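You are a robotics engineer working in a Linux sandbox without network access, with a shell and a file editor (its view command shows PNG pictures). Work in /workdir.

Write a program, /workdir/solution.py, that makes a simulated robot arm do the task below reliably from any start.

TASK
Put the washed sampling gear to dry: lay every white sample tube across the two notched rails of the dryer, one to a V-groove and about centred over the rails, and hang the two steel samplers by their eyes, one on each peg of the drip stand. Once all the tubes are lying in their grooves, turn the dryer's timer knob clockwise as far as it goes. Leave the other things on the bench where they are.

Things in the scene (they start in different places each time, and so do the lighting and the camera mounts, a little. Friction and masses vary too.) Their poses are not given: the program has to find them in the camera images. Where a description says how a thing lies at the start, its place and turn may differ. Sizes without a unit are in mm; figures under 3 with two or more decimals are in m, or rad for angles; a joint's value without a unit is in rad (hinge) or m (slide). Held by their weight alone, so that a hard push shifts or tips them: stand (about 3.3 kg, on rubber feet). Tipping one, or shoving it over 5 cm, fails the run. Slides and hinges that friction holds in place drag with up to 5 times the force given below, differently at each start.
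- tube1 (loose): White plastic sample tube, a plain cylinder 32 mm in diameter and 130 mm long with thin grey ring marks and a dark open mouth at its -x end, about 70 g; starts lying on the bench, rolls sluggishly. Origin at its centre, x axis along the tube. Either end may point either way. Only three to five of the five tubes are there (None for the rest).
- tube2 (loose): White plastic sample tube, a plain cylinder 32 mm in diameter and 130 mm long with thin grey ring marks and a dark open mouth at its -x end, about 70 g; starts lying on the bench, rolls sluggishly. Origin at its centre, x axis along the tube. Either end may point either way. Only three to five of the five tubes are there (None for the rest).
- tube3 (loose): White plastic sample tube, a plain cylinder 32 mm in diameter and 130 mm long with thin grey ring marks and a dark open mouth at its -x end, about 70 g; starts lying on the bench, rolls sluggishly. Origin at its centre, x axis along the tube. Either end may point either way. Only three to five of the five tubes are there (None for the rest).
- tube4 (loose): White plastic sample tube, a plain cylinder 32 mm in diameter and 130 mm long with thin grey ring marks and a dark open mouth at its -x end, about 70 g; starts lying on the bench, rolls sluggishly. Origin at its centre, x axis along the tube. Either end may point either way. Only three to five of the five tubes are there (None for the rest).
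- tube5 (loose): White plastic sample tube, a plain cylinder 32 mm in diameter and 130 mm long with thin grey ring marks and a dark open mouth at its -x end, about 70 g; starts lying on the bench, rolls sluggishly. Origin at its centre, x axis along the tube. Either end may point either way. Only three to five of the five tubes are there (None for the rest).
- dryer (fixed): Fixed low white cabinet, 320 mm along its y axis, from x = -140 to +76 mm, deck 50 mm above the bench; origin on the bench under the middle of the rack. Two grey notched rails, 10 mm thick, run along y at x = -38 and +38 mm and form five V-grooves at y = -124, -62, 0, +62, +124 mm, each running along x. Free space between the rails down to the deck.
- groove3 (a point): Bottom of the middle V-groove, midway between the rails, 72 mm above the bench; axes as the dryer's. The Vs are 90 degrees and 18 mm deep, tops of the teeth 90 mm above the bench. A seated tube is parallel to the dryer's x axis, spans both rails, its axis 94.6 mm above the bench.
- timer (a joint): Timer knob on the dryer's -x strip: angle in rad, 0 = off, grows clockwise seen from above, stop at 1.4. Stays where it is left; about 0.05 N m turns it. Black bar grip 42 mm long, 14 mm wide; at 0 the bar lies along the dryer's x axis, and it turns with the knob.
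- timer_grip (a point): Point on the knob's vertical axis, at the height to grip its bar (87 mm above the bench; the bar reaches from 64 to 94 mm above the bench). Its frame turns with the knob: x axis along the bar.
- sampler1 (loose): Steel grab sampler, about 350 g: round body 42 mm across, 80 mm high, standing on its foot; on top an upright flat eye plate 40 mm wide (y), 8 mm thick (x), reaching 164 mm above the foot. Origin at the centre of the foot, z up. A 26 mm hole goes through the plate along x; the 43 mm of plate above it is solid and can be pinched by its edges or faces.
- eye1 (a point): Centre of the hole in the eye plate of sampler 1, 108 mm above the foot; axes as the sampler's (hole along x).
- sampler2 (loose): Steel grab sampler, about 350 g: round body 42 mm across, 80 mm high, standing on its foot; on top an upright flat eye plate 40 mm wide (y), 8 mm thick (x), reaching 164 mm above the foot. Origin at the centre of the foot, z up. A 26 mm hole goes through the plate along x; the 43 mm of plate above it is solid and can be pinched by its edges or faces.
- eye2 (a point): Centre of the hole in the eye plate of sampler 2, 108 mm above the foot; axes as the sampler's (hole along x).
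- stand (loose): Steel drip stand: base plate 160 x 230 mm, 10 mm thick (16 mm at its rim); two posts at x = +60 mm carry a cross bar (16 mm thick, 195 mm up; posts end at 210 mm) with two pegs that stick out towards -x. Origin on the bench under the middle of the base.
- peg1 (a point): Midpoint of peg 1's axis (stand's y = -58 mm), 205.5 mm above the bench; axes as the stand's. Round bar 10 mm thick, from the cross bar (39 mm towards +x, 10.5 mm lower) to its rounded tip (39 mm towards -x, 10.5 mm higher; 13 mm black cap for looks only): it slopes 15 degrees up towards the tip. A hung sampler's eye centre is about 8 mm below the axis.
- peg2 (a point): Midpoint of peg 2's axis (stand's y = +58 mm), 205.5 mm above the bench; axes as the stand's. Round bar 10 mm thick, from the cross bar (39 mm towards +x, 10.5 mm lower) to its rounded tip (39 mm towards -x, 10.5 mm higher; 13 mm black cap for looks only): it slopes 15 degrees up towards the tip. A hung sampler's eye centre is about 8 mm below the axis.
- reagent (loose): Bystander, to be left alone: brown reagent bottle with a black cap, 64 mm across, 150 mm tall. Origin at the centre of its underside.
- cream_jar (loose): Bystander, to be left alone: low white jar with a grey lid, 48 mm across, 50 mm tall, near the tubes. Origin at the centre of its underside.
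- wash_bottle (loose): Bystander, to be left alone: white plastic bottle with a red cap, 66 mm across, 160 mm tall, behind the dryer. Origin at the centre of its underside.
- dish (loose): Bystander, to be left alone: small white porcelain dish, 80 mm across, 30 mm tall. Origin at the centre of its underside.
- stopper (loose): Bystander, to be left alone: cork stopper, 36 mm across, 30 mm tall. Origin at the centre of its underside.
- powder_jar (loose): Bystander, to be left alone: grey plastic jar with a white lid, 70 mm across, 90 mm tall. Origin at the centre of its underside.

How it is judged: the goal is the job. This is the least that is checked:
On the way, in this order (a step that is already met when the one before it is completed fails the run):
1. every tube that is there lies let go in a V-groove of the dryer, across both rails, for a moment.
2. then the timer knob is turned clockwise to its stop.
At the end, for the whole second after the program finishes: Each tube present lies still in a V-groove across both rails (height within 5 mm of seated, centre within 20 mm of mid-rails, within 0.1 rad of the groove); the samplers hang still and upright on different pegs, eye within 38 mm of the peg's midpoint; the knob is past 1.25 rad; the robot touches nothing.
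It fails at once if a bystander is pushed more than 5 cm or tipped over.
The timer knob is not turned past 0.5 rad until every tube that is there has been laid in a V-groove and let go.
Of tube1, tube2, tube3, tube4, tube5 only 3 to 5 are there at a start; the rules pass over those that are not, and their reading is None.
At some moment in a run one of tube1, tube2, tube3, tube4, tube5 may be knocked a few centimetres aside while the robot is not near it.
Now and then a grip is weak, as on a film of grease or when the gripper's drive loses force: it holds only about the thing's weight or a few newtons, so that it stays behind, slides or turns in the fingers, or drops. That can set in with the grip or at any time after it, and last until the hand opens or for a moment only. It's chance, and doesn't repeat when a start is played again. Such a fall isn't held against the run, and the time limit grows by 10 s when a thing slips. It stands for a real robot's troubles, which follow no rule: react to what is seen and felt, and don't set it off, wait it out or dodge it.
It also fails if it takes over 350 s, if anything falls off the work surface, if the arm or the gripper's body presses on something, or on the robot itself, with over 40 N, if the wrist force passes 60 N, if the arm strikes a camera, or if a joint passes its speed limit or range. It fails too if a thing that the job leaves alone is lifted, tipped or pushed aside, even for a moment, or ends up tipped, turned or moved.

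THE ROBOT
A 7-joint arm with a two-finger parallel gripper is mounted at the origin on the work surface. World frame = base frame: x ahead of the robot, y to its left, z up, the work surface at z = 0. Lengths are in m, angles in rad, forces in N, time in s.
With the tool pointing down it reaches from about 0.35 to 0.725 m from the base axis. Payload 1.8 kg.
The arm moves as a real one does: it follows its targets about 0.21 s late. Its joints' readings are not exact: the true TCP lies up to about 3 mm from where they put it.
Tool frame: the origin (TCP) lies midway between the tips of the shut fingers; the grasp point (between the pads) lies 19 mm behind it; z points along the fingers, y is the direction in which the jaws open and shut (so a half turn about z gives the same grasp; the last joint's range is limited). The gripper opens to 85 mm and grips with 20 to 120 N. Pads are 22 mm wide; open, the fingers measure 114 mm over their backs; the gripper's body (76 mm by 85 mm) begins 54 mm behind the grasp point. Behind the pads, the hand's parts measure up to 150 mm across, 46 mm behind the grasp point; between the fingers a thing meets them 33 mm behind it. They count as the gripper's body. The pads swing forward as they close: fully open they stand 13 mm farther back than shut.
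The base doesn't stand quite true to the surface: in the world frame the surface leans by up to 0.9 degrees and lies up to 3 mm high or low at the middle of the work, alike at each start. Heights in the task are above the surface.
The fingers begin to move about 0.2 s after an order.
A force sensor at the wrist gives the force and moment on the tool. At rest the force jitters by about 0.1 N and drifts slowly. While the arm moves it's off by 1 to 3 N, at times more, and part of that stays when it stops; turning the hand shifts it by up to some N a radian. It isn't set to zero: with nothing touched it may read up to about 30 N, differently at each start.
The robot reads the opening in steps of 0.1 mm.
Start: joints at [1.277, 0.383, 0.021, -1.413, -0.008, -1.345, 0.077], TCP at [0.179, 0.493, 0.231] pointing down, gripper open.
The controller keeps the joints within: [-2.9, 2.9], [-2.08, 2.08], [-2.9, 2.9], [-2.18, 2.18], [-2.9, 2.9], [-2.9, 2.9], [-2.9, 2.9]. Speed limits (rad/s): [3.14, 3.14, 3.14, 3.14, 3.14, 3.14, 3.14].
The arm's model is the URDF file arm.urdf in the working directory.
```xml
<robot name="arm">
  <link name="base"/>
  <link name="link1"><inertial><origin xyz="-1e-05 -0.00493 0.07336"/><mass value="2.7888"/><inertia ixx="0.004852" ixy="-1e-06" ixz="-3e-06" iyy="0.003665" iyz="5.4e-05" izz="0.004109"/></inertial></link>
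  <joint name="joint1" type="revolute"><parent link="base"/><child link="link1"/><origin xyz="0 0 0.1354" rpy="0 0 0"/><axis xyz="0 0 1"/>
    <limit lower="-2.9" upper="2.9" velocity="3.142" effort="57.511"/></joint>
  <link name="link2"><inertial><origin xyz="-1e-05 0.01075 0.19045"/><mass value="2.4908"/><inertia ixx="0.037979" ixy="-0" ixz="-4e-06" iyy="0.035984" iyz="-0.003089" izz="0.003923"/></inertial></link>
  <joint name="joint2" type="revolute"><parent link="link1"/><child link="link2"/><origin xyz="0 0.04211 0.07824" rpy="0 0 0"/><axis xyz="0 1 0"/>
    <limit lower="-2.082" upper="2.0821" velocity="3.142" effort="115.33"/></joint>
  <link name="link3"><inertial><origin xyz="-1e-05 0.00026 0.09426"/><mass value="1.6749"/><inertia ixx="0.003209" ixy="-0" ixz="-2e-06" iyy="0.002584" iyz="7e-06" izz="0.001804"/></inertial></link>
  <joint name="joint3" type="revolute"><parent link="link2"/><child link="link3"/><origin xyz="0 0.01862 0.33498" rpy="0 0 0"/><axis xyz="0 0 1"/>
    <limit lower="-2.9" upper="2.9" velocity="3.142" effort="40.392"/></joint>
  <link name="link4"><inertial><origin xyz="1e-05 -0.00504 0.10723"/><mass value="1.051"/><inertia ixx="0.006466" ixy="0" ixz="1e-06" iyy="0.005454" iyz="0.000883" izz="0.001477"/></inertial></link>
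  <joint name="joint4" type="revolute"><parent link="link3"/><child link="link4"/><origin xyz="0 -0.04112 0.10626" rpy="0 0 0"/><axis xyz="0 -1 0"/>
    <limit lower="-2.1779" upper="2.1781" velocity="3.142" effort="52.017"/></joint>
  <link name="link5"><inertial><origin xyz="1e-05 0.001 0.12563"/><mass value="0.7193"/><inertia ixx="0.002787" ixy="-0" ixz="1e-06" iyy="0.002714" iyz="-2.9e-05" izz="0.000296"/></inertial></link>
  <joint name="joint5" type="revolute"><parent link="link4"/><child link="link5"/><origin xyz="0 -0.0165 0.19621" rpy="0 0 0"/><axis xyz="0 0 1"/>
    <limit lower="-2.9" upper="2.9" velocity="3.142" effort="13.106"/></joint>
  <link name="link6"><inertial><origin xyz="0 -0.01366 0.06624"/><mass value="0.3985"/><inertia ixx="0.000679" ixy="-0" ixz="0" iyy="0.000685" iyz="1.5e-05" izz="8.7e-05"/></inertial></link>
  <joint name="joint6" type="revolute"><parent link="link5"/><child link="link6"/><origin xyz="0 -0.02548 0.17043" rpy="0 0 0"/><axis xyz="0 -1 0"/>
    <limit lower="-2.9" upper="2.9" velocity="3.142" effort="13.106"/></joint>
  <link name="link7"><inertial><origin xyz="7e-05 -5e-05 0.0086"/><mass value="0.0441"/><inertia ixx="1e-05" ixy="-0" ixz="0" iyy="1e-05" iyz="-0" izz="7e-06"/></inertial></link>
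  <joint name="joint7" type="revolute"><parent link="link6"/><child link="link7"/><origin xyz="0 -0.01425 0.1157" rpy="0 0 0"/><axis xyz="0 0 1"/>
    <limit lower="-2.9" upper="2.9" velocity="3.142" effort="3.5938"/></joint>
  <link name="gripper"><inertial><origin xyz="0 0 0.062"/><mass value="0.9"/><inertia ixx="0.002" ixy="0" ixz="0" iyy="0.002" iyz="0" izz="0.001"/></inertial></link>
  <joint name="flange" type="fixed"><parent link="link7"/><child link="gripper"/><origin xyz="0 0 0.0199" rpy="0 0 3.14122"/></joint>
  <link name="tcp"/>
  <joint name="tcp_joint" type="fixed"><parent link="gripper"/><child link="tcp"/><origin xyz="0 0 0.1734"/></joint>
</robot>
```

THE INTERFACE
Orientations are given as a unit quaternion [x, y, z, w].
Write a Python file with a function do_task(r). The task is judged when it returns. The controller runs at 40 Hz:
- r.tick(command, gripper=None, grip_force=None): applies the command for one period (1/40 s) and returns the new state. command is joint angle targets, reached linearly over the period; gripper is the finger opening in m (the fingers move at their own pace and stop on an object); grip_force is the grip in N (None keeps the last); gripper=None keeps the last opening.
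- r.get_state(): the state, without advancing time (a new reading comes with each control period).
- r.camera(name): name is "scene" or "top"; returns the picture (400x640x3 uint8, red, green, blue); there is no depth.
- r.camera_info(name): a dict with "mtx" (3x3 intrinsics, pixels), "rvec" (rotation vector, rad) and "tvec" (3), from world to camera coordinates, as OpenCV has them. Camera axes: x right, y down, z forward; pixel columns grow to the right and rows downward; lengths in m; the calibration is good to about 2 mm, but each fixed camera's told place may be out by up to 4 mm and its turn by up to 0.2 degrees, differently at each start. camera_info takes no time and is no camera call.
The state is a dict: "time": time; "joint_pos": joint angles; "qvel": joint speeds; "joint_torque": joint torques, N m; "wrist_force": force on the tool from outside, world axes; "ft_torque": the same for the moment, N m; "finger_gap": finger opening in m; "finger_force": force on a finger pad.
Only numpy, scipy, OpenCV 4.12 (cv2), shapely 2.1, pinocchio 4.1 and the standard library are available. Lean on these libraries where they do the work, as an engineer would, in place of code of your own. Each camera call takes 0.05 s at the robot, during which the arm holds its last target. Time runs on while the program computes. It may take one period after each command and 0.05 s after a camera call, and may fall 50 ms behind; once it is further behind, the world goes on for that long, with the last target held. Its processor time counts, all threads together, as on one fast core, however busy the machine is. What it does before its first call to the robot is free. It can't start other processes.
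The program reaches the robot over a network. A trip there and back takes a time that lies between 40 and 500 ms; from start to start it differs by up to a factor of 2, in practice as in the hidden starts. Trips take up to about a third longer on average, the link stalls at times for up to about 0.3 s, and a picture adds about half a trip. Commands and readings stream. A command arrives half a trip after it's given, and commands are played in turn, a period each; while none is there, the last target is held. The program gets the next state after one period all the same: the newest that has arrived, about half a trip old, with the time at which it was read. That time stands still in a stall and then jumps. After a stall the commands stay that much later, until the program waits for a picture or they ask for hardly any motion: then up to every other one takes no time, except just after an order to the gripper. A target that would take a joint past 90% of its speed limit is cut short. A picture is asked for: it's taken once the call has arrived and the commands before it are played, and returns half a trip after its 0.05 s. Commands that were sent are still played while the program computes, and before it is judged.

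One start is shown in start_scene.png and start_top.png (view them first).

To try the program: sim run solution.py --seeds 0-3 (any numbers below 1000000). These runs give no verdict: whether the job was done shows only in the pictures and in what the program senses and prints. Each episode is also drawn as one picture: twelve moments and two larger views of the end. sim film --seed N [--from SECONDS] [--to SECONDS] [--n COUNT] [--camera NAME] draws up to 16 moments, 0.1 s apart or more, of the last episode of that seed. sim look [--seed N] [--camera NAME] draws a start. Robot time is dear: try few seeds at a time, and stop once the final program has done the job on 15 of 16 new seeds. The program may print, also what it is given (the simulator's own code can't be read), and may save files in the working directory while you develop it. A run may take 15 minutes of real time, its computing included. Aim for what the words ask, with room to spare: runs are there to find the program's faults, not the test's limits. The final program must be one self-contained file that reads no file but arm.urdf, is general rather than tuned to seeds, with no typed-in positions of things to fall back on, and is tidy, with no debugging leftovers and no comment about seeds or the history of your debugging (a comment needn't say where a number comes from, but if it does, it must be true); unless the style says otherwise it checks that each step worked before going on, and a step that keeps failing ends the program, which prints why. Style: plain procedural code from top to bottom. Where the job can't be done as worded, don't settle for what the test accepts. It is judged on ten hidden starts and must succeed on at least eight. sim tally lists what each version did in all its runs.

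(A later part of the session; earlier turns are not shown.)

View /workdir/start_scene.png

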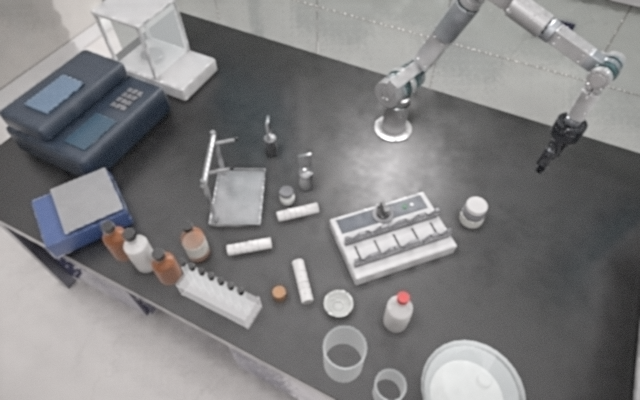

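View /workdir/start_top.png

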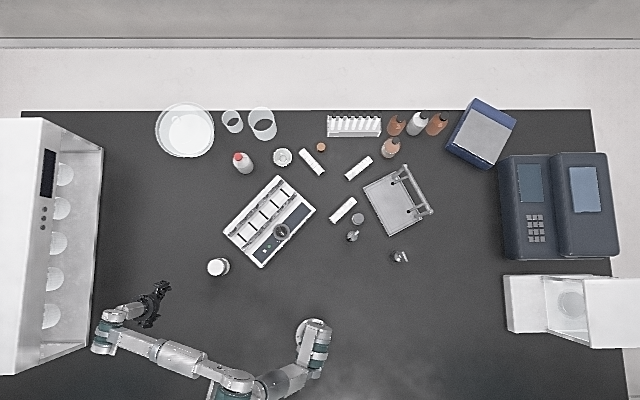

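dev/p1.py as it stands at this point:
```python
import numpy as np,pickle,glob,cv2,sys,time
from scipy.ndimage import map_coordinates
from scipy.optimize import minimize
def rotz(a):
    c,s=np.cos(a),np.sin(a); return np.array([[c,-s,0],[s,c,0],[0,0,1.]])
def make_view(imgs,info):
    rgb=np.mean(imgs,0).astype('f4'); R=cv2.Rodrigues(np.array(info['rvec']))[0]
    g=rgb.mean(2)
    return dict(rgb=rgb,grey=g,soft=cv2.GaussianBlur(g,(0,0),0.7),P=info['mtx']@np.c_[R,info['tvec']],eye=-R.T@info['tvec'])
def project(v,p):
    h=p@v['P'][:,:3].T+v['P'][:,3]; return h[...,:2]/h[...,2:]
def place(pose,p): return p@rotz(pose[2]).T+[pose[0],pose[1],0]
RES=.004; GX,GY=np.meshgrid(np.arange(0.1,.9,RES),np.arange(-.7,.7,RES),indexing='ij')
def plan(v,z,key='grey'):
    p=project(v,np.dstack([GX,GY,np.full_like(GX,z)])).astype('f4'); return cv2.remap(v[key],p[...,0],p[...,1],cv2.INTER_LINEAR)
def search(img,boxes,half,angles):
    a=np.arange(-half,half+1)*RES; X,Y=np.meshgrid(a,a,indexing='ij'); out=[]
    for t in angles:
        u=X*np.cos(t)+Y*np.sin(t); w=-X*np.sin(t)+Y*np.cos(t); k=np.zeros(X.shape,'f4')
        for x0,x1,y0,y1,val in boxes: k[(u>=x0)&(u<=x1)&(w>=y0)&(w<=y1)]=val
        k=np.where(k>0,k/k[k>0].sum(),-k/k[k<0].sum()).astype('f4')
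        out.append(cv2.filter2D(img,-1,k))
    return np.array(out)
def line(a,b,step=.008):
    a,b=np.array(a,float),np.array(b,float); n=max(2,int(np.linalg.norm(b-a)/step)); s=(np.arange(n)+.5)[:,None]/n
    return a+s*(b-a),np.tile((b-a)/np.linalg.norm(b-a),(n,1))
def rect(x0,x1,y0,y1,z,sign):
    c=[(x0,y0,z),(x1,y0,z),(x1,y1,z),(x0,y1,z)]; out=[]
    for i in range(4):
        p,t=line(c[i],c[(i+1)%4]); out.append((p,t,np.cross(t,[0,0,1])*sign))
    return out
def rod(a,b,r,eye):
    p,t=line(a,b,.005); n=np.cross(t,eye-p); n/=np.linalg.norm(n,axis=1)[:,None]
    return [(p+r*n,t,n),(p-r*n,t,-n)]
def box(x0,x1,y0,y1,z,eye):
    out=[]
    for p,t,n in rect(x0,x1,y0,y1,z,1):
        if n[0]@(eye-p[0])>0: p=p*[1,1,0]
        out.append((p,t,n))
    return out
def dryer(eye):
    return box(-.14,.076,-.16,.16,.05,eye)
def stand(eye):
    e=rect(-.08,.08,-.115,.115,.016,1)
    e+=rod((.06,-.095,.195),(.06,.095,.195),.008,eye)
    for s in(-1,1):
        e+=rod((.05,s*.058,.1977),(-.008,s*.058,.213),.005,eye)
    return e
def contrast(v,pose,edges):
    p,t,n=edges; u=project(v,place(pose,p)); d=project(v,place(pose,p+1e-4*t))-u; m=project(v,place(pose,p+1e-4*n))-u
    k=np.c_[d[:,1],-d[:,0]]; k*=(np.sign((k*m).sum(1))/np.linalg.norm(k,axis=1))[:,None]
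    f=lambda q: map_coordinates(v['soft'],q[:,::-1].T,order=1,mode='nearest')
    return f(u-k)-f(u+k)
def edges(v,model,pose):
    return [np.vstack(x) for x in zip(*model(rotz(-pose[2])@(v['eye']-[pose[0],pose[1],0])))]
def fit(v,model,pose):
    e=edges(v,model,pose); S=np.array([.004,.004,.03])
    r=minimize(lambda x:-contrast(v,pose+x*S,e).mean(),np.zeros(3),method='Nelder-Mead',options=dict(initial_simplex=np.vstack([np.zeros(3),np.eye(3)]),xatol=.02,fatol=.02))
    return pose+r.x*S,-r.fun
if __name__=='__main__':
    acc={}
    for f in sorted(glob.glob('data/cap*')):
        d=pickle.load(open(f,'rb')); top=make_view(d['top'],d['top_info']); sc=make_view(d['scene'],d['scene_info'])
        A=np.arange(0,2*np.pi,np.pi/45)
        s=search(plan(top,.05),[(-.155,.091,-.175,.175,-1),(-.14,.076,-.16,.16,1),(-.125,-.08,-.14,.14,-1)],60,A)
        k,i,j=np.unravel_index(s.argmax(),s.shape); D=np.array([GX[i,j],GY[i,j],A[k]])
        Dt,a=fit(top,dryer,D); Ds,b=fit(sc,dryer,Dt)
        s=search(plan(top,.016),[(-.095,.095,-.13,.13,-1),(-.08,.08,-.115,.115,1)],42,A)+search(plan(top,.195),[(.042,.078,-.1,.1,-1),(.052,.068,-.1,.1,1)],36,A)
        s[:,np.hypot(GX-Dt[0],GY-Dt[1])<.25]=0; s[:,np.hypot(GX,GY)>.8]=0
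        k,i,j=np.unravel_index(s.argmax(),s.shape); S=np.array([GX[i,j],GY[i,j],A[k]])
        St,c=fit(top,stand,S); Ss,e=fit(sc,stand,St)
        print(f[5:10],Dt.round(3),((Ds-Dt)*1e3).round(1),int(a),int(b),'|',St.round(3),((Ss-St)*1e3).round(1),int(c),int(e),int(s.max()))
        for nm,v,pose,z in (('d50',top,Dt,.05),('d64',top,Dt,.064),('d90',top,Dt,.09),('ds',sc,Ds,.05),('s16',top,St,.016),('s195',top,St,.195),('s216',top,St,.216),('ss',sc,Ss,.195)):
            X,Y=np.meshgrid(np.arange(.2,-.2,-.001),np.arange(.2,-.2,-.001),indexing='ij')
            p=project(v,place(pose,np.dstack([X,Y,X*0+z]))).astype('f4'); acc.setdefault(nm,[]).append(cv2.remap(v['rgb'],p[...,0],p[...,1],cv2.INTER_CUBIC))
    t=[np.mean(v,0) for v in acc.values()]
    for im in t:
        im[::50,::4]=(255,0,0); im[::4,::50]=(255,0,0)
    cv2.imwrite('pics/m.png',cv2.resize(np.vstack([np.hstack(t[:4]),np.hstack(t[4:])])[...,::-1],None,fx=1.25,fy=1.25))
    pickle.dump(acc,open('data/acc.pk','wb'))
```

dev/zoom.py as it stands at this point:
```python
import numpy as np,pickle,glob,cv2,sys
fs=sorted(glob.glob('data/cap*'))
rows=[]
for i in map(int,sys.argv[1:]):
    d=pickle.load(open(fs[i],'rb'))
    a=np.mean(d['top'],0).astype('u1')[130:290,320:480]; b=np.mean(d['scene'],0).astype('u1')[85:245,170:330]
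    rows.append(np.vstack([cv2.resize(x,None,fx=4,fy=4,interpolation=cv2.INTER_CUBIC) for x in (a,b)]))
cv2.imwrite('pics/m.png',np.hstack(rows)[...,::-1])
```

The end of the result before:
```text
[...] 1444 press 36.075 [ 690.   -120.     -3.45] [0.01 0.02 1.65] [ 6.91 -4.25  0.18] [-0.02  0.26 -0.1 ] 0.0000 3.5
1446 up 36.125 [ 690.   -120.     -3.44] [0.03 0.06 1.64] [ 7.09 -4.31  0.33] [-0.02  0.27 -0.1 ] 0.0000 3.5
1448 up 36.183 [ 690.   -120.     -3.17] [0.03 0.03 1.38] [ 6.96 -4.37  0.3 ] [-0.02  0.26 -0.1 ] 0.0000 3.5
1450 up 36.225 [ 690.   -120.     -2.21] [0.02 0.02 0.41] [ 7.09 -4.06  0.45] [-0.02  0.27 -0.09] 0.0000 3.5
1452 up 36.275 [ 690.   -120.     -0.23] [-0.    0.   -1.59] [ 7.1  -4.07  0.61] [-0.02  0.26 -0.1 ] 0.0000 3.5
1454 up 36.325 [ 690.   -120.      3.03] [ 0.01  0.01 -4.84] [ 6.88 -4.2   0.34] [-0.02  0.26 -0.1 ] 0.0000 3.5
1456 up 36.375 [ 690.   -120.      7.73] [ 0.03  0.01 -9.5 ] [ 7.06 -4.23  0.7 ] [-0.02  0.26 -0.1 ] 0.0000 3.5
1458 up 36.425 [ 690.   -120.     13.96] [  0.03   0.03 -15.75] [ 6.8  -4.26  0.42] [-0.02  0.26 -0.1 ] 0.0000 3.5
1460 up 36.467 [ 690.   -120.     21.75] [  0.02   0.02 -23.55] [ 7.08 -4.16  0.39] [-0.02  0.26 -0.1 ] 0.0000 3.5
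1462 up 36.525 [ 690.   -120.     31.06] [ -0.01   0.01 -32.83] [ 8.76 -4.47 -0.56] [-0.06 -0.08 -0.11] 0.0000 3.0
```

```bash
cd /workdir; mkdir -p src; cat > src/a_head.py <<'E'
"""Hang two samplers on the drip stand, lay the tubes in the dryer and start its timer.

Everything is worked out in the bench frame: the base frame, leaned so that z is the height above
the bench. The pose of a thing is (x, y, z, yaw, pitch), where pitch raises its +x end.
"""
import cv2
import numpy as np
import pinocchio as pin
import shapely
from scipy.ndimage import map_coordinates
from scipy.optimize import minimize

DT = 1 / 40
UP = np.array([0.0, 0.0, 1.0])

# The bench's lean and height in the base frame, measured by touch.
BENCH = pin.SE3(pin.rpy.rpyToMatrix(0.0071, 0.001, 0.0), np.array([0.0, 0.0, 0.0]))

TUBE_RADIUS, TUBE_HALF = 0.016, 0.065
GROOVES = (-0.124, -0.062, 0.0, 0.062, 0.124)
SEAT_HEIGHT = 0.0946
KNOB = np.array([-0.102, 0.0, 0.0])     # in the dryer's frame, measured in the pictures
KNOB_STOP = 1.4
EYE_HEIGHT, SAMPLER_HEIGHT = 0.108, 0.164
PEGS = (-0.058, 0.058)
PEG_SLOPE = np.radians(15)

# Bystanders: radius, height, then the colour, radius and height of the disc they show from above.
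BYSTANDERS = {
    "wash_bottle": (0.033, 0.160, "red", 0.015, 0.155),
    "reagent": (0.032, 0.150, "brown", 0.032, 0.100),
    "stopper": (0.018, 0.030, "brown", 0.018, 0.030),
    "dish": (0.040, 0.030, "grey", 0.040, 0.030),
    "powder_jar": (0.035, 0.090, "grey", 0.035, 0.090),
    "cream_jar": (0.024, 0.050, "grey", 0.024, 0.048),
}

# The part of the bench that is searched, as a grid.
CELL = 0.004
GRID = np.dstack(np.meshgrid(np.arange(0.04, 0.88, CELL), np.arange(-0.72, 0.72, CELL), indexing="ij"))
GRID_RANGE = np.linalg.norm(GRID, axis=2)


# ---------------------------------------------------------------- geometry

def rotation(yaw, pitch=0.0):
    return pin.rpy.rpyToMatrix(0.0, -pitch, yaw)


def place(pose, points):
    """Points of a thing's own frame in the bench frame."""
    return np.asarray(points) @ rotation(*pose[3:]).T + pose[:3]


def unplace(pose, points):
    """Points of the bench frame in a thing's own frame."""
    return (np.asarray(points) - pose[:3]) @ rotation(*pose[3:])


def wrap(angle, period=2 * np.pi):
    return (angle + period / 2) % period - period / 2


def footprint(pose, x0, x1, y0, y1):
    return shapely.Polygon(place(pose, [(x0, y0, 0), (x1, y0, 0), (x1, y1, 0), (x0, y1, 0)])[:, :2])


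def disc(centre, radius):
    return shapely.Point(centre[:2]).buffer(radius)


E
cat > src/b_vision.py <<'E'
# ---------------------------------------------------------------- pictures

def make_camera(info):
    """The matrix that projects points of the bench frame into a camera's picture."""
    turn = cv2.Rodrigues(np.asarray(info["rvec"], float))[0]
    return np.asarray(info["mtx"]) @ np.c_[turn, info["tvec"]] @ BENCH.homogeneous


def make_view(camera, picture):
    red, green, blue = cv2.split(picture.astype(np.float32))
    grey = (red + green + blue) / 3
    return {"camera": camera, "eye": -np.linalg.solve(camera[:, :3], camera[:, 3]),
            "grey": grey, "soft": cv2.GaussianBlur(grey, (0, 0), 0.7),
            "red": np.maximum(red - 2 * green + blue, 0),
            "brown": np.clip(np.minimum(red - blue, 3 * (green - blue)), 0, 30)}


def project(view, points):
    pixels = points @ view["camera"][:, :3].T + view["camera"][:, 3]
    return pixels[..., :2] / pixels[..., 2:]


def sample(image, pixels):
    return map_coordinates(image, [pixels[..., 1], pixels[..., 0]], order=1, mode="nearest")


def plan_view(view, height, channel="grey"):
    """The picture laid over the grid at the given height."""
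    return sample(view[channel], project(view, np.dstack([GRID, np.full(GRID_RANGE.shape, height)])))


def mean_under(plan, inside, reach, yaw=0.0):
    """At each cell, the mean of a plan view under the shape inside(x, y), turned by yaw."""
    steps = np.arange(-round(reach / CELL), round(reach / CELL) + 1) * CELL
    x, y = np.meshgrid(steps, steps, indexing="ij")
    kernel = inside(x * np.cos(yaw) + y * np.sin(yaw), y * np.cos(yaw) - x * np.sin(yaw)).astype(np.float32)
    return cv2.filter2D(plan, -1, kernel / kernel.sum())


def box_mean(plan, yaw, x0, x1, y0, y1):
    reach = np.hypot(max(-x0, x1), max(-y0, y1))
    return mean_under(plan, lambda x, y: (x0 <= x) & (x <= x1) & (y0 <= y) & (y <= y1), reach, yaw)


def disc_score(plan, radius):
    """How much brighter a disc is than the ring around it, less the unevenness of its rim."""
    def ring(inner, outer):
        return lambda x, y: (inner <= np.hypot(x, y)) & (np.hypot(x, y) <= outer)

    rim, reach = ring(radius - 0.008, radius - 0.001), radius + 0.01
    mean = mean_under(plan, rim, reach)
    spread = np.sqrt(np.maximum(mean_under(plan * plan, rim, reach) - mean * mean, 0))
    return mean - mean_under(plan, ring(radius + 0.003, reach), reach), spread


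def peaks(scores, yaws, count, spacing):
    """The best (x, y, yaw) in a stack of score maps, one map per yaw."""
    scores = np.asarray(scores)
    best, which = scores.max(axis=0), scores.argmax(axis=0)
    found = []
    for _ in range(count):
        cell = np.unravel_index(best.argmax(), best.shape)
        found.append((*GRID[cell], yaws[which[cell]]))
        best[np.linalg.norm(GRID - GRID[cell], axis=2) < spacing] = -np.inf
    return found


def barred(shapes, farthest):
    """A penalty map for cells that are out of the arm's range or under one of the shapes."""
    taken = shapely.contains_xy(shapely.union_all(shapes), GRID[..., 0], GRID[..., 1])
    return 1e3 * (taken | (GRID_RANGE < 0.27) | (GRID_RANGE > farthest))


# ---------------------------------------------------------------- outlines
# An outline is a list of (points, tangents, directions from bright to dark) in a thing's own
# frame. It depends on where the camera's eye is in that frame.

def edge(start, end, dark_side, step=0.005):
    start, end = np.asarray(start, float), np.asarray(end, float)
    count = max(2, int(np.linalg.norm(end - start) / step))
    points = start + np.outer((np.arange(count) + 0.5) / count, end - start)
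    return [(points, np.tile(end - start, (count, 1)), np.tile(dark_side, (count, 1)))]


def rectangle(x0, x1, y0, y1, z, bright=1):
    return (edge((x0, y0, z), (x1, y0, z), (0, -bright, 0)) + edge((x0, y1, z), (x1, y1, z), (0, bright, 0))
            + edge((x0, y0, z), (x0, y1, z), (-bright, 0, 0)) + edge((x1, y0, z), (x1, y1, z), (bright, 0, 0)))


def circle(radius, z):
    angle = np.linspace(0, 2 * np.pi, 24, endpoint=False)
    outward = np.c_[np.cos(angle), np.sin(angle), 0 * angle]
    return [(radius * outward + z * UP, np.cross(UP, outward), outward)]


def rod(start, end, radius, eye, ends=False):
    start, end = np.asarray(start, float), np.asarray(end, float)
    side = np.cross(end - start, eye - start)
    side *= radius / np.linalg.norm(side)
    outline = edge(start + side, end + side, side) + edge(start - side, end - side, -side)
    if ends:
        outline += edge(start - side, start + side, start - end) + edge(end - side, end + side, end - start)
    return outline


def dryer_outline(eye):
    outline = rectangle(-0.131, -0.077, -0.145, 0.145, 0.05, bright=-1)
    for y in GROOVES:
        outline += rectangle(-0.025, 0.025, y - 0.003, y + 0.003, 0.05, bright=-1)[:2]
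    deck = rectangle(-0.14, 0.076, -0.16, 0.16, 0.05)
    return outline + [side for side in deck if side[2][0] @ (eye - side[0][0]) < 0]


def stand_outline(eye):
    outline = rectangle(-0.08, 0.08, -0.115, 0.115, 0.016)
    outline += rod((0.06, -0.09, 0.195), (0.06, 0.09, 0.195), 0.008, eye)
    for y in PEGS:
        outline += rod(peg_point(y, 0.028), peg_point(y, -0.028), 0.005, eye)
    return outline


def peg_point(y, along):
    """A point on a peg's axis in the stand's frame, `along` x from its midpoint towards the bar."""
    return np.array([0.021 + along, y, 0.2055 - along * np.tan(PEG_SLOPE)])


def tube_outline(eye):
    return rod((-TUBE_HALF, 0, 0), (TUBE_HALF, 0, 0), TUBE_RADIUS, eye, ends=True)


def sampler_outline(eye):
    top = rectangle(-0.004, 0.004, -0.02, 0.02, SAMPLER_HEIGHT)
    outline = circle(0.02, 0.079) + top + top
    for y in (-0.02, 0.02):
        outline += edge((0, y, 0.1), (0, y, SAMPLER_HEIGHT), (0, y, 0), step=0.02 if eye[2] > 1.3 else 0.008)
    return outline


def contrast(view, pose, outline):
    """The fall in brightness across each point of an outline."""
    points, tangents, dark = outline
    at = project(view, place(pose, points))
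    along = project(view, place(pose, points + 1e-3 * tangents)) - at
    darker = project(view, place(pose, points + 1e-3 * dark)) - at
    across = np.c_[along[:, 1], -along[:, 0]]
    across *= (np.sign(np.sum(across * darker, axis=1)) / np.linalg.norm(across, axis=1))[:, None]
    return sample(view["soft"], at - across) - sample(view["soft"], at + across)


def outline_in(view, model, pose):
    return [np.vstack(part) for part in zip(*model(unplace(pose, view["eye"])))]


def fit(views, model, pose, steps=(0.004, 0.004, 0, 0.03, 0)):
    """Move a pose until its outline lies on edges. Returns it and the contrast in each view."""
    pose = np.array(pose, float)
    outlines = [outline_in(view, model, pose) for view in views]
    basis = np.diag(steps)[np.flatnonzero(steps)]

    def strengths(x):
        return [np.mean(80 * np.tanh(contrast(view, pose + x @ basis, outline) / 80))
                for view, outline in zip(views, outlines)]

    simplex = np.vstack([np.zeros(len(basis)), np.eye(len(basis))])
    best = minimize(lambda x: -sum(strengths(x)), simplex[0], method="Nelder-Mead",
                    options={"initial_simplex": simplex, "xatol": 0.04, "fatol": 0.1}).x
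    return pose + best @ basis, strengths(best)


# ---------------------------------------------------------------- finding things

def find_dryer(top):
    plan = plan_view(top, 0.05)
    yaws = np.radians(np.arange(0, 360, 5))
    scores = []
    for yaw in yaws:
        deck = box_mean(plan, yaw, -0.075, 0.076, -0.16, 0.16)
        panel = box_mean(plan, yaw, -0.128, -0.08, -0.145, 0.145)
        border = box_mean(plan, yaw, -0.14, -0.132, -0.16, 0.16)
        scores.append(np.minimum(deck, border + 30) + deck - 2 * panel)
    starts = peaks(np.array(scores) - barred([], 0.75), yaws, 5, 0.008)
    return best_fit([top], dryer_outline, starts, 25, "dryer")


def find_stand(top, dryer):
    base, bar = plan_view(top, 0.016), plan_view(top, 0.195)
    yaws = np.radians(np.arange(0, 360, 4))
    scores = [3 * (box_mean(base, yaw, -0.08, 0.08, -0.115, 0.115) - box_mean(base, yaw, -0.095, 0.095, -0.13, 0.13))
              + 2 * (box_mean(bar, yaw, 0.052, 0.068, -0.1, 0.1) - box_mean(bar, yaw, 0.042, 0.078, -0.1, 0.1))
              for yaw in yaws]
    starts = peaks(np.array(scores) - barred([dryer_footprint(dryer).buffer(0.07)], 0.75), yaws, 5, 0.008)
    return best_fit([top], stand_outline, starts, 22, "drip stand")


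def best_fit(views, model, starts, least, name):
    fits = [fit(views, model, (x, y, 0, yaw, 0)) for x, y, yaw in starts]
    pose, strengths = max(fits, key=lambda result: sum(result[1]))
    if np.mean(strengths) < least:
        raise RuntimeError(f"cannot find the {name}")
    return pose


def dryer_footprint(dryer):
    return footprint(dryer, -0.14, 0.076, -0.16, 0.16)


def stand_footprint(stand):
    return footprint(stand, -0.08, 0.08, -0.115, 0.115)


def reconcile(views, dryer, stand):
    """Correct both cameras so that they agree, on a weighted mean, where the dryer and stand are."""
    seen = []
    for view in views:
        poses = []
        for model, pose in ((dryer_outline, dryer), (stand_outline, stand)):
            starts = [pose[[0, 1, 3]] + (dx, dy, 0) for dx in (-0.005, 0.005) for dy in (-0.005, 0.005)]
            poses.append(best_fit([view], model, starts, 10, "dryer and stand in both pictures"))
        seen.append(np.array(poses))
    agreed = 0.62 * seen[0] + 0.38 * seen[1]
    cameras = []
    for view, poses in zip(views, seen):
        source, target = agreed[:, :2] @ (1, 1j), poses[:, :2] @ (1, 1j)
        turn = (target[1] - target[0]) / (source[1] - source[0])
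        shift = target[0] - turn * source[0]
        correction = np.eye(4)
        correction[:2] = [[turn.real, -turn.imag, 0, shift.real], [turn.imag, turn.real, 0, shift.imag]]
        cameras.append(view["camera"] @ correction)
    return cameras, agreed[0], agreed[1]


def find_bench_tubes(views, dryer):
    plan = plan_view(views[0], TUBE_RADIUS)
    yaws = np.radians(np.arange(0, 180, 7.5))
    scores = []
    for yaw in yaws:
        body = box_mean(plan, yaw, -0.063, 0.063, -0.013, 0.013)
        sides = [box_mean(plan, yaw, -0.06, 0.06, y - 0.004, y + 0.004) for y in (-0.022, 0.022)]
        ends = [box_mean(plan, yaw, x - 0.004, x + 0.004, -0.013, 0.013) for x in (-0.072, 0.072)]
        scores.append(body - 0.35 * sum(sides) - 0.15 * sum(ends))
    tubes = []
    for x, y, yaw in peaks(np.array(scores) - barred([dryer_footprint(dryer)], 0.8), yaws, 14, 0.028):
        pose, strengths = fit(views, tube_outline, (x, y, TUBE_RADIUS, yaw, 0))
        body = sample(views[0]["grey"], project(views[0], place(pose, np.outer(np.linspace(-0.055, 0.055, 12), (1, 0, 0)))))
        DEBUG.append((pose, strengths, np.sort(body)[1]))
        if strengths[0] > 35 and np.sort(body)[1] > 150 and all(
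                tube_footprint(pose).intersection(tube_footprint(other)).area < 0.001 for other in tubes):
            tubes.append(pose)
    return tubes


def tube_footprint(tube):
    return footprint(tube, -TUBE_HALF, TUBE_HALF, -TUBE_RADIUS, TUBE_RADIUS)


def find_standing_samplers(views, taken, count):
    """The likeliest upright samplers: a bright shoulder below the bright top of an eye plate."""
    yaws = np.radians(np.arange(0, 180, 15))
    scores = np.zeros((len(yaws), *GRID_RANGE.shape))
    for view in views:
        scores += np.minimum(disc_score(plan_view(view, 0.079), 0.02)[0], 60)
        plan = plan_view(view, SAMPLER_HEIGHT)
        for score, yaw in zip(scores, yaws):
            bar = box_mean(plan, yaw, -0.004, 0.004, -0.02, 0.02)
            score += np.minimum(2 * (bar - box_mean(plan, yaw, -0.011, 0.011, -0.026, 0.026)), 70)
    fits = []
    for x, y, yaw in peaks(scores - barred(taken, 0.75), yaws, 8, 0.03):
        tries = [fit(views, sampler_outline, (x, y, 0, yaw + turn, 0), (0.003, 0.003, 0, 0.25, 0)) for turn in (-0.5, 0, 0.5)]
        fits.append(max(tries, key=lambda result: sum(result[1])))
    fits.sort(key=lambda result: -sum(result[1]))
    DEBUG.append(fits)
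    samplers = []
    for pose, strengths in fits:
        if len(samplers) < count and all(np.linalg.norm(pose[:2] - other[:2]) > 0.04 for other in samplers):
            samplers.append(pose)
    return samplers


def find_bystanders(views, taken):
    """The bystanders as (footprint, height)."""
    found, taken = [], list(taken)
    for radius, height, channel, disc_radius, disc_height in BYSTANDERS.values():
        score = -barred(taken, 0.9)
        for view, weight in zip(views, (1, 0.5)):
            brighter, spread = disc_score(plan_view(view, disc_height, channel), disc_radius)
            score += weight * (brighter - 0.5 * spread)
        centre = peaks([score], [0], 1, 0)[0]
        found.append((disc(centre, radius), height))
        taken.append(disc(centre, radius + 0.02))
    return found

DEBUG=[]
E
cat > dev/p2.py <<'E'
import pickle,glob,time,sys
exec(open('src/a_head.py').read()+open('src/b_vision.py').read())
np.set_printoptions(precision=3,suppress=True,linewidth=170)
def draw(im,v,model,pose,S,c):
    for p in project(v,place(pose,outline_in(v,model,pose)[0])): cv2.circle(im,tuple(int(a) for a in (p+.5)*S),1,c,-1)
tiles=[];crops=[]
for f in sorted(glob.glob('data/cap*')):
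    d=pickle.load(open(f,'rb')); t0=time.process_time()
    pics=[d['top'][0],d['scene'][0]]
    views=[make_view(make_camera(d[c+'_info']),p) for c,p in zip(('top','scene'),pics)]
    dr=find_dryer(views[0]); st=find_stand(views[0],dr); t1=time.process_time()
    cams,dryer,stand=reconcile(views,dr,st); views=[make_view(c,p) for c,p in zip(cams,pics)]; t2=time.process_time()
    DEBUG.clear(); tubes=find_bench_tubes(views,dryer); t3=time.process_time()
    print(f[5:10],(dryer-dr)[[0,1,3]]*1e3/.38,(stand-st)[[0,1,3]]*1e3/.38,len(tubes),[(int(s[0]),int(s[1]),int(b)) for p,s,b in DEBUG[:8]])
    taken=[dryer_footprint(dryer),stand_footprint(stand)]+[tube_footprint(t).buffer(.015) for t in tubes]
    sm=find_standing_samplers(views,taken,2); t4=time.process_time()
    print('    ',[(p[:2].round(2).tolist(),int(s[0]),int(s[1])) for p,s in DEBUG[-1][:5]])
    by=find_bystanders(views,taken+[disc(s,.04) for s in sm]); t5=time.process_time()
    print('     jar-tube %.3f'%min(by[-1][0].distance(tube_footprint(t)) for t in tubes),'other %.3f'%min(b[0].distance(tube_footprint(t)) for t in tubes for b in by[:-1]),'sam %.3f'%np.linalg.norm(sm[0][:2]-sm[1][:2]),'rmax %.3f'%max(np.hypot(*t[:2]) for t in tubes),np.diff([t0,t1,t2,t3,t4,t5]))
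    S=2; im=cv2.resize(pics[0],None,fx=S,fy=S,interpolation=cv2.INTER_CUBIC); v=views[0]
    draw(im,v,dryer_outline,dryer,S,(255,0,0)); draw(im,v,stand_outline,stand,S,(255,0,0))
    for t in tubes: draw(im,v,tube_outline,t,S,(0,200,0))
    for s in sm: draw(im,v,sampler_outline,s,S,(255,255,0))
    for b,h in by:
        for p in project(v,np.c_[np.array(b.exterior.coords),np.full(len(b.exterior.coords),h)]): cv2.circle(im,tuple(int(a) for a in (p+.5)*S),1,(0,120,255),-1)
    tiles.append(im[250:630,360:920])
    for s in sm:
        row=[]
        for v,p in zip(views,pics):
            c=project(v,place(s,[0,0,.11])).astype(int); big=cv2.resize(p,None,fx=5,fy=5,interpolation=cv2.INTER_CUBIC)
            for q in project(v,place(s,[[0,-.02,.164],[0,.02,.164],[0,0,.079]])): cv2.circle(big,tuple(int(a) for a in (q+.5)*5),2,(255,0,0),-1)
            row.append(big[c[1]*5-100:c[1]*5+100,c[0]*5-70:c[0]*5+70])
        crops.append(np.hstack(row))
def mont(t,n,name):
    while len(t)%n: t.append(t[0]*0)
    cv2.imwrite(name,np.vstack([np.hstack(t[i:i+n]) for i in range(0,len(t),n)])[...,::-1])
mont(tiles,4,'pics/m.png'); mont(crops,7,'pics/m1.png')
E
OMP_NUM_THREADS=1 python3 dev/p2.py
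```

View /workdir/pics/m.png

View /workdir/pics/m1.png

```text
cap00 [ 6.856 -3.457  1.341] [ 6.436 -4.604 -0.85 ] 6 [(73, 54, 236), (72, 57, 239), (70, 59, 233), (72, 59, 213), (72, 57, 238), (72, 57, 239), (72, 54, 236), (72, 54, 236)]
     [([0.31, -0.32], 48, 31), ([0.35, -0.37], 46, 27), ([0.75, 0.09], 40, -1), ([0.28, 0.33], 33, 5), ([0.31, 0.33], 33, 4)]
     jar-tube 0.031 other 0.006 sam 0.075 rmax 0.705 [6.302 0.586 1.764 1.42  0.519]
cap01 [-3.274 -0.397  3.741] [-1.35   0.096  6.088] 3 [(75, 48, 238), (75, 55, 233), (74, 51, 227), (75, 55, 233), (75, 48, 238), (74, 51, 229), (75, 48, 238), (75, 55, 233)]
     [([0.31, -0.31], 57, 36), ([0.42, -0.15], 58, 32), ([0.44, 0.13], 35, 7), ([0.15, 0.39], 35, 6), ([0.68, 0.12], 36, 5)]
     jar-tube 0.033 other 0.032 sam 0.187 rmax 0.635 [6.084 0.501 1.571 1.434 0.477]
cap02 [-7.016  1.223 -1.617] [-7.313  2.683  1.44 ] 4 [(75, 54, 221), (72, 55, 233), (74, 58, 230), (75, 54, 221), (72, 55, 234), (75, 54, 222), (74, 58, 231), (74, 58, 230)]
     [([0.39, -0.27], 53, 33), ([0.29, -0.36], 44, 32), ([0.27, 0.35], 35, 5), ([0.24, 0.34], 36, 1), ([0.71, 0.22], 23, 12)]
     jar-tube 0.033 other 0.022 sam 0.134 rmax 0.667 [5.454 0.465 1.693 1.121 0.432]
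cap03 [-1.459 -1.745  6.947] [ 0.181 -6.532  3.279] 3 [(75, 54, 226), (74, 55, 226), (74, 57, 219), (74, 57, 219), (75, 54, 226), (74, 55, 226), (74, 55, 226), (75, 54, 226)]
     [([0.42, -0.13], 47, 30), ([0.36, -0.32], 32, 27), ([0.33, 0.31], 36, 8), ([0.71, 0.27], 33, 9), ([0.3, 0.31], 35, 4)]
     jar-tube 0.093 other 0.079 sam 0.198 rmax 0.694 [5.488 0.471 1.581 1.255 0.381]
cap04 [0.546 2.503 1.342] [ 0.094  3.386 -3.186] 5 [(74, 51, 232), (74, 57, 233), (74, 53, 222), (74, 48, 229), (74, 59, 228), (74, 53, 222), (74, 51, 232), (74, 57, 233)]
     [([0.45, -0.24], 45, 41), ([0.36, -0.32], 38, 28), ([0.52, 0.09], 36, 6), ([0.46, -0.08], 35, 4), ([0.71, 0.12], 39, 0)]
     jar-tube 0.031 other 0.027 sam 0.131 rmax 0.716 [4.567 0.366 1.229 1.068 0.334]
cap05 [-6.312  0.209  4.062] [-5.115 -6.263  7.095] 5 [(74, 50, 239), (74, 55, 232), (73, 53, 240), (73, 51, 241), (73, 50, 231), (74, 55, 232), (73, 51, 241), (74, 55, 231)]
     [([0.4, -0.14], 47, 24), ([0.46, -0.27], 44, 20), ([0.25, 0.39], 35, 4), ([0.67, 0.32], 33, 5), ([0.65, 0.34], 31, 2)]
     jar-tube 0.072 other 0.044 sam 0.146 rmax 0.678 [4.379 0.402 1.254 1.133 0.42 ]
cap06 [-2.315  3.762 -4.556] [ -6.975   2.465 -11.324] 4 [(74, 56, 233), (74, 42, 221), (75, 46, 234), (74, 42, 221), (75, 46, 234), (74, 41, 221), (74, 56, 233), (74, 56, 233)]
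     [([0.5, -0.22], 55, 23), ([0.35, -0.37], 42, 25), ([0.2, 0.42], 35, 5), ([0.6, 0.37], 33, 3), ([0.64, 0.35], 31, 4)]
     jar-tube 0.033 other 0.000 sam 0.213 rmax 0.676 [4.316 0.38  1.176 1.191 0.335]
cap07 [-0.92  -1.496  0.985] [ 0.098 -3.006 -8.69 ] 5 [(72, 49, 233), (73, 38, 237), (72, 33, 219), (72, 44, 230), (71, 41, 234), (72, 49, 233), (72, 49, 233), (71, 41, 234)]
     [([0.37, -0.32], 46, 24), ([0.44, -0.58], 21, 28), ([0.35, -0.25], 46, 0), ([0.3, 0.36], 36, 4), ([0.33, 0.36], 35, 5)]
     jar-tube 0.025 other 0.094 sam 0.268 rmax 0.680 [4.623 0.515 1.233 1.024 0.462]
cap08 [-6.834  0.115  0.394] [-5.994  0.172 -3.25 ] 5 [(74, 57, 240), (74, 57, 232), (74, 52, 237), (73, 55, 236), (73, 60, 217), (74, 57, 232), (73, 60, 217), (74, 57, 240)]
     [([0.35, -0.4], 51, 31), ([0.35, -0.24], 47, 32), ([0.73, 0.09], 36, 10), ([0.71, 0.24], 33, 6), ([0.56, 0.23], 20, 18)]
     jar-tube 0.042 other 0.038 sam 0.161 rmax 0.718 [4.4   0.373 1.301 1.068 0.348]
cap09 [ 6.789 -0.097 -1.713] [ 4.95  -0.514  3.497] 4 [(74, 56, 243), (74, 53, 219), (74, 53, 227), (74, 48, 207), (74, 56, 243), (74, 53, 219), (74, 56, 243), (74, 48, 207)]
     [([0.39, -0.19], 55, 32), ([0.4, -0.34], 49, 34), ([0.65, 0.28], 36, 9), ([0.68, 0.25], 34, 8), ([0.22, 0.37], 37, 4)]
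     jar-tube 0.020 other 0.033 sam 0.147 rmax 0.672 [4.326 0.386 1.148 1.104 0.473]
cap10 [-7.624 -5.614 -0.889] [-9.709 -4.717 10.936] 4 [(73, 52, 234), (73, 58, 218), (72, 57, 222), (73, 54, 239), (73, 58, 219), (73, 52, 234), (74, 54, 239), (73, 54, 239)]
     [([0.41, -0.29], 53, 29), ([0.33, -0.33], 48, 28), ([0.27, 0.37], 34, 5), ([0.25, 0.36], 35, 4), ([0.7, 0.29], 29, 7)]
     jar-tube 0.068 other 0.031 sam 0.093 rmax 0.679 [4.195 0.528 1.87  1.71  0.502]
cap11 [ 4.226 -4.38  -0.466] [ 2.376 -5.117 -2.173] 4 [(74, 54, 223), (73, 59, 185), (70, 55, 194), (72, 58, 203), (74, 54, 223), (70, 55, 194), (74, 54, 223), (73, 59, 185)]
     [([0.37, -0.27], 45, 26), ([0.34, -0.35], 44, 26), ([0.54, 0.14], 33, 7), ([0.29, 0.33], 33, 4), ([0.73, 0.05], 36, 0)]
     jar-tube 0.040 other 0.065 sam 0.091 rmax 0.667 [4.677 0.386 1.252 1.018 0.324]
cap12 [ 2.418 -4.599  2.656] [ 2.448 -5.803 15.551] 3 [(73, 56, 237), (74, 58, 226), (74, 59, 189), (73, 56, 237), (73, 56, 236), (74, 58, 226), (74, 59, 189), (74, 58, 227)]
     [([0.52, -0.21], 58, 18), ([0.34, -0.4], 48, 26), ([0.7, 0.21], 35, 6), ([0.28, 0.41], 36, 3), ([0.68, 0.24], 35, 4)]
     jar-tube 0.043 other 0.033 sam 0.261 rmax 0.649 [4.18  0.373 1.387 1.138 0.327]
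cap13 [ 4.826  1.349 -1.095] [ 3.072  1.452 -3.742] 4 [(73, 52, 201), (73, 49, 224), (72, 51, 222), (74, 51, 229), (73, 52, 201), (73, 49, 224), (73, 49, 224), (74, 51, 229)]
     [([0.35, -0.3], 54, 26), ([0.47, -0.26], 48, 32), ([0.31, 0.35], 34, 5), ([0.47, 0.12], 38, 1), ([0.28, 0.34], 34, 4)]
     jar-tube 0.057 other 0.041 sam 0.124 rmax 0.713 [4.509 0.629 1.641 1.364 0.482]
```

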